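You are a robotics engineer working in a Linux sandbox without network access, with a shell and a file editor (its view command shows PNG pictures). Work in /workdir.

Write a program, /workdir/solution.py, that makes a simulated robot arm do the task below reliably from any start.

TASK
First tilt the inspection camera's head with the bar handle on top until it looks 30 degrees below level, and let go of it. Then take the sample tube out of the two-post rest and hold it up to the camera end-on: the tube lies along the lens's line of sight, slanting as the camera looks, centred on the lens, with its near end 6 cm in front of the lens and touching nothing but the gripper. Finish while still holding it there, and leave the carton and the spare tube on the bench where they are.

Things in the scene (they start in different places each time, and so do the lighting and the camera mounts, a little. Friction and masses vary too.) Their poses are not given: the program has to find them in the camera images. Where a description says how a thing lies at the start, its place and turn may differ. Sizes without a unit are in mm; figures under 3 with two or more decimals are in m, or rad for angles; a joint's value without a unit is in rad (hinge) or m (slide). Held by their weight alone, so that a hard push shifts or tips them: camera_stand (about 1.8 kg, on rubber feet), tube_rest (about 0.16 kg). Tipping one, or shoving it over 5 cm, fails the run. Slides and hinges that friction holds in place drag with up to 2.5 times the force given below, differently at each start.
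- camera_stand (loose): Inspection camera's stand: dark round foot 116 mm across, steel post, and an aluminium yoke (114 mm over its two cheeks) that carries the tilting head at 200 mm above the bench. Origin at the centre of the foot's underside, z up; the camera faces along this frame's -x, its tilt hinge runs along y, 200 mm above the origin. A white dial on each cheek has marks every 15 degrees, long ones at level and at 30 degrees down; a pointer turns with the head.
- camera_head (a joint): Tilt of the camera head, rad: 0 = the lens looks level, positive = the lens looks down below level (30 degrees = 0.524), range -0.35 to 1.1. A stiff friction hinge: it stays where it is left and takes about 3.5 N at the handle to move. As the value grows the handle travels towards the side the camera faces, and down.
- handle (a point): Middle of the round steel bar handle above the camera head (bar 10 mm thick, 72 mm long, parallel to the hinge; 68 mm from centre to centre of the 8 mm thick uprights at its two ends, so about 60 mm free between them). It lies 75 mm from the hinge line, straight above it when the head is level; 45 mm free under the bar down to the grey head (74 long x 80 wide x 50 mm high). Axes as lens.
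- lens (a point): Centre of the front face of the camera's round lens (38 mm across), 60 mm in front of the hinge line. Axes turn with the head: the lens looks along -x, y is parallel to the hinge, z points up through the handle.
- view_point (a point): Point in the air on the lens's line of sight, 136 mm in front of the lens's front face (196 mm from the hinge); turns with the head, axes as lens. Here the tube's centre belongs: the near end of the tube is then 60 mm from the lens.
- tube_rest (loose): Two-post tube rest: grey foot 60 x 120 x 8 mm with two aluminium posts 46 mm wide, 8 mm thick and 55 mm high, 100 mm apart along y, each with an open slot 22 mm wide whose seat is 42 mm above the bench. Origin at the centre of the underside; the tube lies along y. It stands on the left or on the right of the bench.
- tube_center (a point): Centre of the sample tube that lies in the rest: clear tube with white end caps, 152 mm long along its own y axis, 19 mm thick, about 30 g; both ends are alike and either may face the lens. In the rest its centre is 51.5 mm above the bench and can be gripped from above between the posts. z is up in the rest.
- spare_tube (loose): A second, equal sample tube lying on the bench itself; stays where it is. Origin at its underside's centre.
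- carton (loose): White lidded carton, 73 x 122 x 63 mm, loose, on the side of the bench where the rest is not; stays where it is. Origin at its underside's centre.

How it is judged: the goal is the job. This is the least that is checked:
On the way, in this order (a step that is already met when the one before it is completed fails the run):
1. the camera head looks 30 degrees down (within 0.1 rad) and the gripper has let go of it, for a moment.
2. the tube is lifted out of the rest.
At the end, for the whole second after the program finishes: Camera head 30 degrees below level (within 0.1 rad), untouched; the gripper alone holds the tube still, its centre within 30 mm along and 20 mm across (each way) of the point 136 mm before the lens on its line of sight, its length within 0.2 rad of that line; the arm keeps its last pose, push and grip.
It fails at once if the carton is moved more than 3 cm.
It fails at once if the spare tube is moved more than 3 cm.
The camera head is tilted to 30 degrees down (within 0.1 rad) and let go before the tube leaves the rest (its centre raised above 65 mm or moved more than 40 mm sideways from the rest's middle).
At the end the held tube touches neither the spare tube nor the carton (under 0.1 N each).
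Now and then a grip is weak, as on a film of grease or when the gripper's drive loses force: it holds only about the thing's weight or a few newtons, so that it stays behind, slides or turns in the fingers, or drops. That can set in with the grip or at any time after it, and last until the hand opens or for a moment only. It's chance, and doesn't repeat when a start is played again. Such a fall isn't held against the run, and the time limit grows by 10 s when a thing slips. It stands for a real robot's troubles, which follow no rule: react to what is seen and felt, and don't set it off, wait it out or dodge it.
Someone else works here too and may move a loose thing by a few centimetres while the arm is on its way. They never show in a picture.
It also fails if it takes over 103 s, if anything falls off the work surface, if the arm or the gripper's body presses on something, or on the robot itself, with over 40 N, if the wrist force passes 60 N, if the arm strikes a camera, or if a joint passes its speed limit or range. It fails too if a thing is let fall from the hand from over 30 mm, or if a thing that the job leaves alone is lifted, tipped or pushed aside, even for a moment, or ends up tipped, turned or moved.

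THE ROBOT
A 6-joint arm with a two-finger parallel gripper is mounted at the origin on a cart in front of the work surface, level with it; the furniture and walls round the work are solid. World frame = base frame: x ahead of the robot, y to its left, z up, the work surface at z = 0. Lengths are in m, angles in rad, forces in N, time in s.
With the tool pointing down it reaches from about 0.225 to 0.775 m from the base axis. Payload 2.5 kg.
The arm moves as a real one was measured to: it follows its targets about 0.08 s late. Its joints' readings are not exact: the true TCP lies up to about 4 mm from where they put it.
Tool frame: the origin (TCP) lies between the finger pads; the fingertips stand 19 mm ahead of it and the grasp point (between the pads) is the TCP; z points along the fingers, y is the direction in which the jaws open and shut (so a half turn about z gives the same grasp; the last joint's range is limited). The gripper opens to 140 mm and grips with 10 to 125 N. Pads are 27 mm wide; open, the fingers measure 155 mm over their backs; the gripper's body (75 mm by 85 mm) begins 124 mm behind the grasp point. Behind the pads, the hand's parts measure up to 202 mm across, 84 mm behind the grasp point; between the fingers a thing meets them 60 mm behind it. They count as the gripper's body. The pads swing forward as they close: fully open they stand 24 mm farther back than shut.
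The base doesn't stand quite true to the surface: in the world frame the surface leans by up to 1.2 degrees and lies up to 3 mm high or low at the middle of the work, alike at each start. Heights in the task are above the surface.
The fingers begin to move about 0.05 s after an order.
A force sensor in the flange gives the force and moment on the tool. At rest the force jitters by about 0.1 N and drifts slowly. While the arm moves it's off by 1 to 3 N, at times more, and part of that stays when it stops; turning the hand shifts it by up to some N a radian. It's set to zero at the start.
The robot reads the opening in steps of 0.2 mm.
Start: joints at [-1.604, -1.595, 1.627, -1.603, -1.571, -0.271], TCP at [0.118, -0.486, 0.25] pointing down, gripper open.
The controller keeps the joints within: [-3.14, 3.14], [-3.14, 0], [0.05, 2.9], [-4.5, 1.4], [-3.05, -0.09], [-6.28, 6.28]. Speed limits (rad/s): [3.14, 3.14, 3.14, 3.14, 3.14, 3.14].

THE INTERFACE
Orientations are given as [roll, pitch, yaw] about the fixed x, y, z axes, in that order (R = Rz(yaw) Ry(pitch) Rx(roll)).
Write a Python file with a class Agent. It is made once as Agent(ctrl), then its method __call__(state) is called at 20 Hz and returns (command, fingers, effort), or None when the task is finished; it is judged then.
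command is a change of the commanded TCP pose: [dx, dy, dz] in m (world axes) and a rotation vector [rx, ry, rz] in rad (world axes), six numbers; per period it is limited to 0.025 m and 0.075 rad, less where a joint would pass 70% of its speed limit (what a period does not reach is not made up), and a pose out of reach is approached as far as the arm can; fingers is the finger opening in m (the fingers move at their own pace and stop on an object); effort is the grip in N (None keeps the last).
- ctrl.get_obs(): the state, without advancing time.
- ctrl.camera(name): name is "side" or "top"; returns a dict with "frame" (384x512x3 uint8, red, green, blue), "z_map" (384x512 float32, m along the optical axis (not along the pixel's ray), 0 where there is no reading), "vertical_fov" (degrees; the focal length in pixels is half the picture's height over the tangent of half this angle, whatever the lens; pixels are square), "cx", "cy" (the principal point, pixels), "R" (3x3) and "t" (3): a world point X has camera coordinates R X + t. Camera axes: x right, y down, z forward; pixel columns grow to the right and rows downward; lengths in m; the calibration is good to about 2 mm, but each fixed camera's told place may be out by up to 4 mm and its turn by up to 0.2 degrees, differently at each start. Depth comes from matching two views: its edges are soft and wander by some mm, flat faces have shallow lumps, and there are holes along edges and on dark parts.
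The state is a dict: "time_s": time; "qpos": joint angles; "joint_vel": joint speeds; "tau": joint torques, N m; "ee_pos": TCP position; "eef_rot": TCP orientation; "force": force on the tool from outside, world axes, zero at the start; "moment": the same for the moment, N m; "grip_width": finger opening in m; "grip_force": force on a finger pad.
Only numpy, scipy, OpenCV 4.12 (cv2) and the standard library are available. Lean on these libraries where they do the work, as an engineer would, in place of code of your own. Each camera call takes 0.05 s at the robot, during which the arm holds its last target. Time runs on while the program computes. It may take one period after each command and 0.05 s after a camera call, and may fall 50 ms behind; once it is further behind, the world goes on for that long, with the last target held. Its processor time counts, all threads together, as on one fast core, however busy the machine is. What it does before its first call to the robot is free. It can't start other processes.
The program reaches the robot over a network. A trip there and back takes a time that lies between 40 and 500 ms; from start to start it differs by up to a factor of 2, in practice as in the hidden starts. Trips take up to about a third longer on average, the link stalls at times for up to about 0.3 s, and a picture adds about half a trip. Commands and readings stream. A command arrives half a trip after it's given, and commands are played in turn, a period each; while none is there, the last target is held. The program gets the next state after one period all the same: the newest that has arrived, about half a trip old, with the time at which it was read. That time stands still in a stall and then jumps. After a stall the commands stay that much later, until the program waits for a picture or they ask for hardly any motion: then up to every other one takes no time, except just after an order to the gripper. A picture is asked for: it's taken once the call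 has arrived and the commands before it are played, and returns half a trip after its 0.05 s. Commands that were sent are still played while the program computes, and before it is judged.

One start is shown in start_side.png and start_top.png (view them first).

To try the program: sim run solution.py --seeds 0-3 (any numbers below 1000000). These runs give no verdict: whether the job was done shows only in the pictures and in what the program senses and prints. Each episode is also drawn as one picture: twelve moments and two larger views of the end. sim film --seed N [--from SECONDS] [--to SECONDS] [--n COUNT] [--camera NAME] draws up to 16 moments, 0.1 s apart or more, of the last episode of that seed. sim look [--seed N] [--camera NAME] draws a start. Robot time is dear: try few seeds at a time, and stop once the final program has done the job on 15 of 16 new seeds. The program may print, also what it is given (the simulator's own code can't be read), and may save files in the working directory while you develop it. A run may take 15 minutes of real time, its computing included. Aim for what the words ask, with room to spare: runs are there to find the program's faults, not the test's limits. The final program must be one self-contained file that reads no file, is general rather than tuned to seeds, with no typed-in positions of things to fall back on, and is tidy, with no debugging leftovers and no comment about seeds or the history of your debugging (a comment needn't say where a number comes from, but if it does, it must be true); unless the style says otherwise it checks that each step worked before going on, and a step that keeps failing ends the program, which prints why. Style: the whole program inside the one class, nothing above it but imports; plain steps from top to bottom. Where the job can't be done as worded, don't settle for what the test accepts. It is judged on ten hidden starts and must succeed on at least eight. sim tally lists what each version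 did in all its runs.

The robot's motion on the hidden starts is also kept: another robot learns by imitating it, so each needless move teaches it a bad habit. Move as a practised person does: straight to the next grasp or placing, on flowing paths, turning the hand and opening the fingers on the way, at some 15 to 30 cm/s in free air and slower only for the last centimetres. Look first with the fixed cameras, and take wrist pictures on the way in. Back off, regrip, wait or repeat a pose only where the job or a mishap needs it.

View /workdir/start_side.png

View /workdir/start_top.png

```bash
cd /workdir; ls -la; sim --help; sim run --help; sim look --help; sim film --help; nproc; python3 -V
```

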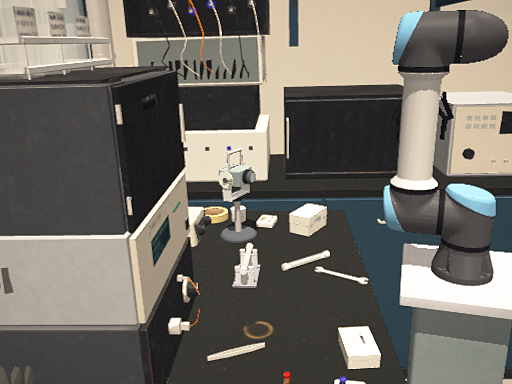

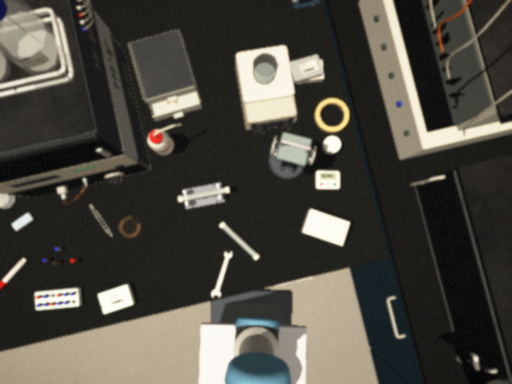

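```text
total 640
drwxr-xr-x  3 agent agent   4096 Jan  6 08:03 .
drwxr-xr-x 23 root  root    4096 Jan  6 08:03 ..
drwxr-xr-x  2 agent agent   4096 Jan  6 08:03 pics
-rw-r--r--  1 agent agent 312562 Jan  1  1970 start_side.png
-rw-r--r--  1 agent agent 326943 Jan  1  1970 start_top.png
usage: sim [-h] {run,look,film,tally} ...

positional arguments:
  {run,look,film,tally}

options:
  -h, --help            show this help message and exit
usage: sim run [-h] [--seeds SEEDS] [--film] program

positional arguments:
  program

options:
  -h, --help     show this help message and exit
  --seeds SEEDS
  --film
usage: sim look [-h] [--seed SEED] [--camera CAMERA]

options:
  -h, --help       show this help message and exit
  --seed SEED
  --camera CAMERA
usage: sim film [-h] [--seed SEED] [--from START] [--to STOP] [--n N]
                [--camera CAMERA]

options:
  -h, --help       show this help message and exit
  --seed SEED
  --from START
  --to STOP
  --n N
  --camera CAMERA
4
Python 3.13.15
```

```bash
cd /workdir; mkdir -p data; cat > cap.py <<'E'
import numpy as np, pickle, time, os
class Agent:
    def __init__(s, ctrl):
        s.c=ctrl
    def __call__(s, st):
        out={'st':st}
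        print(st)
        for k in range(2):
            for n in ('side','top'):
                out[n+str(k)]=s.c.camera(n)
                print(s.c.get_obs()['time_s'])
        i=len(os.listdir('/workdir/data'))
        pickle.dump(out,open(f'/workdir/data/{i}.pkl','wb'))
        for n in ('side0','top0'):
            print({k:v for k,v in out[n].items() if k not in('frame','z_map')})
        return None
E
sim run cap.py --seeds 0-0; ls data pics; python3 -c "import matplotlib; print(matplotlib.__version__)"; pip list 2>/dev/null
```

```text
seed 0: ran (4.5 s)
  peaks (forces smoothed over 0.04 s; joint_speed as a share of its limit): {'wrist_N': 0.04, 'joint_speed': 0.0}
  printed:
    {'time_s': 0.0, 'qpos': array([-1.604304, -1.5945  ,  1.6272  , -1.6035  , -1.5708  , -0.271308]), 'joint_vel': array([ 0.00113285, -0.00072853, -0.00220702, -0.00094058, -0.00196785,
            0.00025901]), 'tau': array([ 2.41813730e-01, -2.28956393e+01, -2.36853415e+01, -2.68573618e+00,
            9.17888565e-03,  2.11858756e-02]), 'ee_pos': array([ 0.11778534, -0.48593726,  0.25019886]), 'eef_rot': array([ 3.14158813e+00, -2.55445470e-06, -1.33299600e+00]), 'force': array([0., 0., 0.]), 'moment': array([-4.76335004e-05, -6.70218568e-04,  4.05422182e-04]), 'grip_force': 0.0, 'grip_width': 0.14007}
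    0.525
    1.2917
    2.15
    2.9083
    {'vertical_fov': 44.376831078224974, 'cx': 263.15528887113754, 'cy': 194.35536428658736, 'R': array([[-0.95380869, -0.30026583, -0.00945608],
           [-0.08276614,  0.29290867, -0.95255146],
           [ 0.28878842, -0.90776921, -0.30423068]]), 't': array([0.50705441, 0.2012709 , 1.25705118])}
    {'vertical_fov': 43.12152357671153, 'cx': 250.1676833238494, 'cy': 191.20559565974042, 'R': array([[ 0.00412526, -0.99995171,  0.00892007],
           [-0.99783632, -0.00470153, -0.06557872],
           [ 0.06561749, -0.00863024, -0.99780753]]), 't': array([0.0470412 , 0.55122163, 1.45041197])}
1 run
data:
0.pkl

pics:
Traceback (most recent call last):
  File "<string>", line 1, in <module>
    import matplotlib; print(matplotlib.__version__)
    ^^^^^^^^^^^^^^^^^
ModuleNotFoundError: No module named 'matplotlib'
```

```bash
cd /workdir; sim run cap.py --seeds 1-7 | grep -E "seed|^    [0-9]"; ls data pics; cat > v.py <<'E'
import pickle,numpy as np,cv2,sys
def load(i): return pickle.load(open(f'/workdir/data/{i}.pkl','rb'))
def cloud(c):
    z=c['z_map'];f=192/np.tan(np.radians(c['vertical_fov'])/2)
    v,u=np.mgrid[:384,:512]
    P=np.stack([(u-c['cx'])/f*z,(v-c['cy'])/f*z,z],-1)
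    return (P-c['t'])@c['R']
if __name__=='__main__':
    for n in('top0','side0'):
        ims=[load(i)[n]['frame'][...,::-1] for i in range(8)]
        cv2.imwrite(f'pics/all_{n}.png',np.vstack([np.hstack(ims[k:k+3]) if k<6 else np.hstack(ims[6:]+[ims[0]*0]) for k in(0,3,6)]))
    for i in range(8):
        d=load(i)
        for n in('top0','side0'):
            c=d[n];print(i,n,(-c['R'].T@c['t']).round(3),c['R'][2].round(2),round(c['vertical_fov'],1))
E
python3 v.py
```

```text
seed 1: ran (3.97 s)
    0.4583
    1.0083
    1.8
    2.475
seed 2: ran (4.02 s)
    0.4583
    1.125
    1.7917
    2.4833
seed 3: ran (4.18 s)
    0.5
    1.2917
    2.0
    2.6417
seed 4: ran (4.3 s)
    0.55
    1.275
    1.9917
    2.675
seed 5: ran (4.68 s)
    0.6
    1.3917
    2.2583
    3.0917
seed 6: ran (3.5 s)
    0.375
    0.9083
    1.5167
    2.0583
seed 7: ran (3.38 s)
    0.375
    0.9333
    1.425
    1.925
data:
0.pkl
1.pkl
2.pkl
3.pkl
4.pkl
5.pkl
6.pkl
7.pkl

pics:
0 top0 [0.455 0.062 1.483] [ 0.07 -0.01 -1.  ] 43.1
0 side0 [0.137 1.234 0.579] [ 0.29 -0.91 -0.3 ] 44.4
1 top0 [0.442 0.044 1.507] [ 0.06 -0.   -1.  ] 43.1
1 side0 [0.159 1.233 0.597] [ 0.29 -0.9  -0.32] 44.4
2 top0 [0.457 0.044 1.502] [ 0.05 -0.   -1.  ] 43.1
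2 side0 [0.137 1.23  0.593] [ 0.3  -0.9  -0.32] 44.4
3 top0 [0.457 0.051 1.48 ] [ 0.04 -0.02 -1.  ] 43.1
3 side0 [0.155 1.24  0.602] [ 0.27 -0.91 -0.33] 44.4
4 top0 [0.459 0.049 1.478] [ 0.07 -0.02 -1.  ] 43.1
4 side0 [0.144 1.242 0.602] [ 0.29 -0.9  -0.31] 44.4
5 top0 [0.441 0.031 1.507] [ 0.06 -0.   -1.  ] 43.1
5 side0 [0.141 1.228 0.602] [ 0.29 -0.9  -0.33] 44.4
6 top0 [0.459 0.061 1.476] [ 0.05 -0.03 -1.  ] 43.1
6 side0 [0.14  1.214 0.572] [ 0.3  -0.91 -0.3 ] 44.4
7 top0 [0.433 0.05  1.507] [ 0.07 -0.01 -1.  ] 43.1
7 side0 [0.167 1.23  0.587] [ 0.28 -0.91 -0.32] 44.4
```

View /workdir/pics/all_top0.png

View /workdir/pics/all_side0.png

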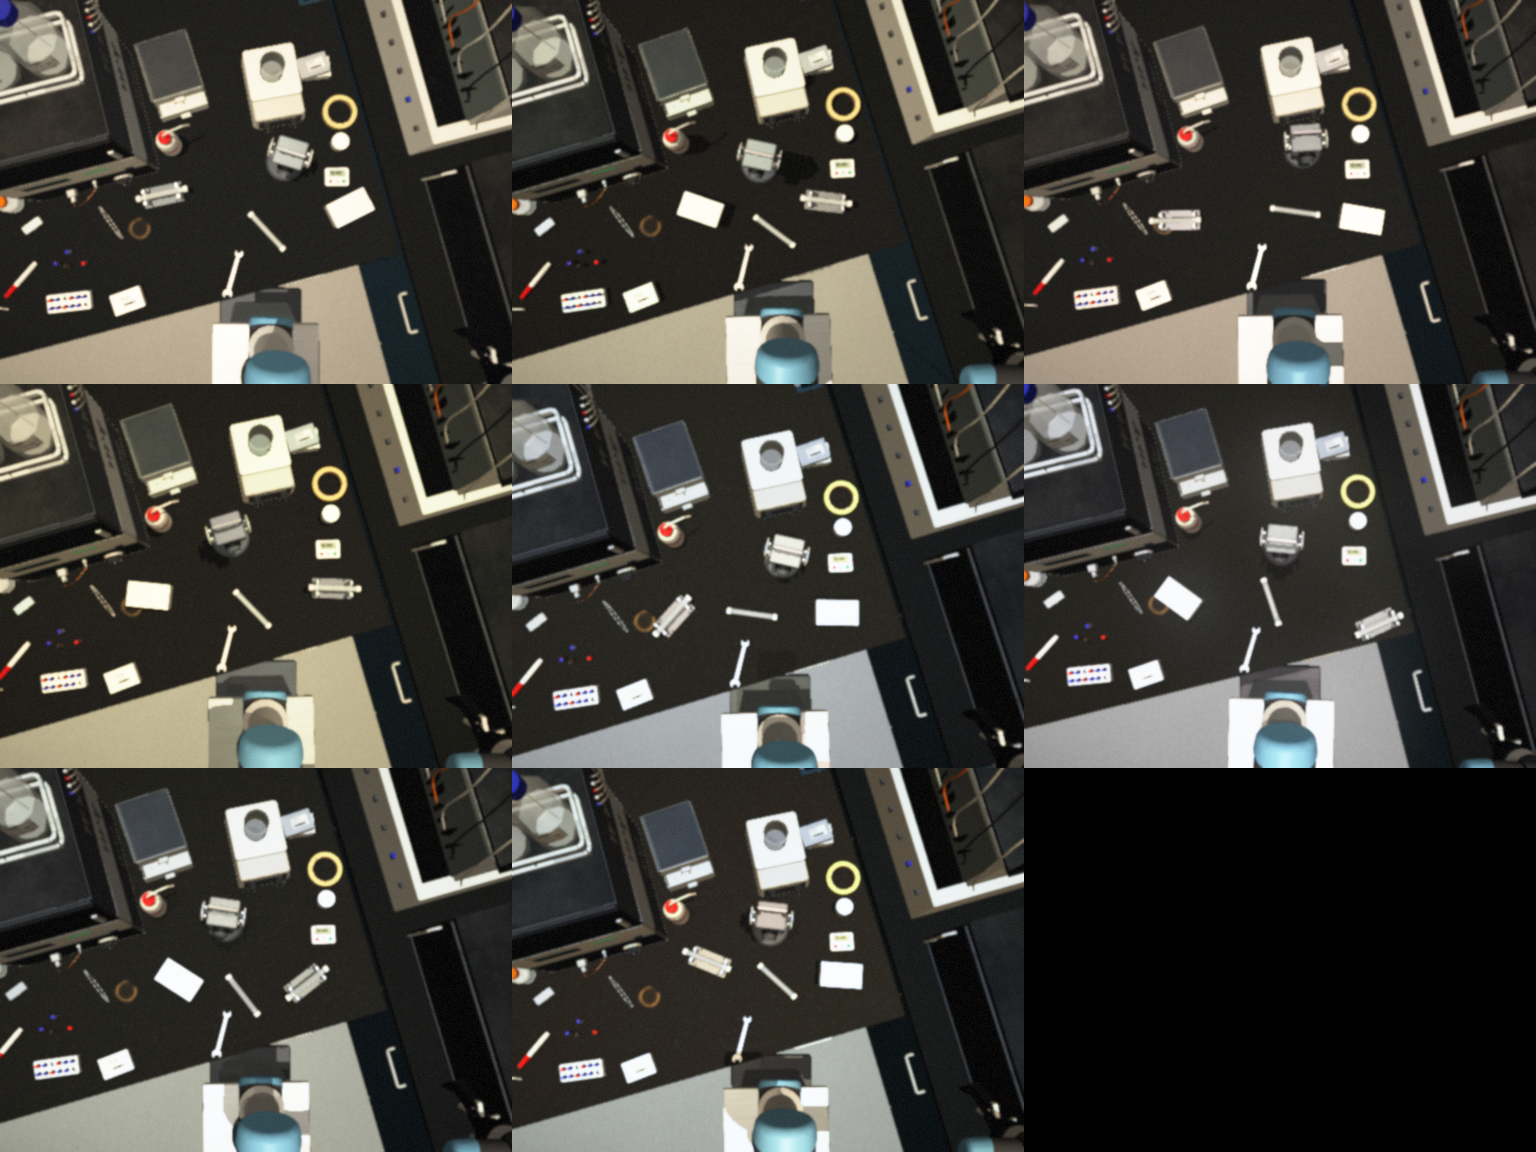

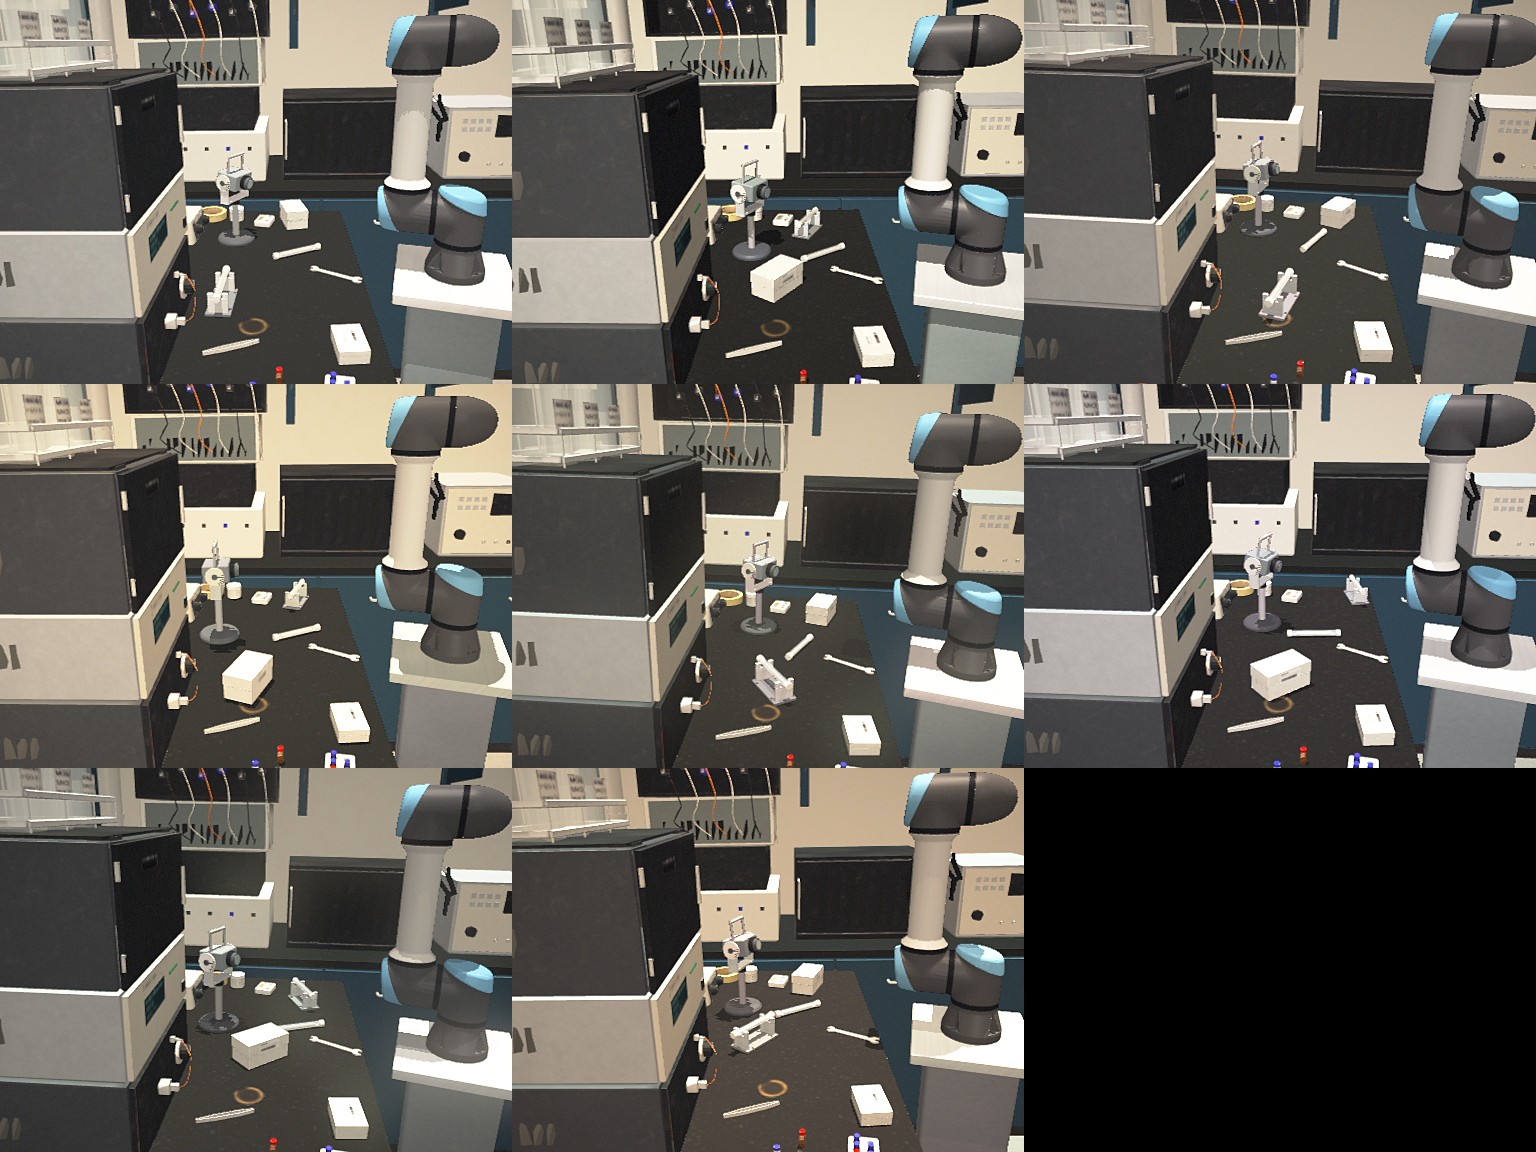

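```bash
cd /workdir; cat > z.py <<'E'
from v import *
def proj(c,X):
    f=192/np.tan(np.radians(c['vertical_fov'])/2);p=np.asarray(X)@c['R'].T+c['t']
    return np.stack([p[...,0]/p[...,2]*f+c['cx'],p[...,1]/p[...,2]*f+c['cy']],-1)
def hmap(c,lo=-0.02,hi=0.3):
    P=cloud(c);h=cv2.applyColorMap(np.uint8(np.clip((P[...,2]-lo)/(hi-lo),0,1)*255),cv2.COLORMAP_TURBO);h[c['z_map']==0]=0;return h
if __name__=='__main__':
    d=load(0)
    a=[]
    for n in('top0','side0'):
        c=d[n];a.append(np.hstack([c['frame'][...,::-1],hmap(c)]))
    cv2.imwrite('pics/a.png',cv2.resize(np.vstack(a),None,fx=1.6,fy=1.6,interpolation=0))
    rows=[]
    for i in (0,3,4):
        d=load(i);c=d['top0'];P=cloud(c)
        m=(P[...,2]>0.2)&(P[...,2]<.3)&(P[...,0]>.4)&(P[...,0]<.7)&(abs(P[...,1])<.25)
        X=np.median(P[m],0);print(X)
        r=[]
        for n,z,w in(('top0',.2,32),('side0',.15,56)):
            c=d[n];u,v=proj(c,[X[0],X[1],z]).astype(int)
            for im in(c['frame'][...,::-1],hmap(c)):
                r.append(cv2.resize(im[v-w:v+w,u-w:u+w],(448,448),interpolation=0))
        rows.append(np.hstack(r))
    cv2.imwrite('pics/b.png',np.vstack(rows))
E
python3 z.py
```

View /workdir/pics/a.png

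View /workdir/pics/b.png

```text
[ 0.63192146 -0.05020192  0.21976923]
[0.62528602 0.08521562 0.22679535]
[ 0.59729071 -0.03287317  0.22016875]
```

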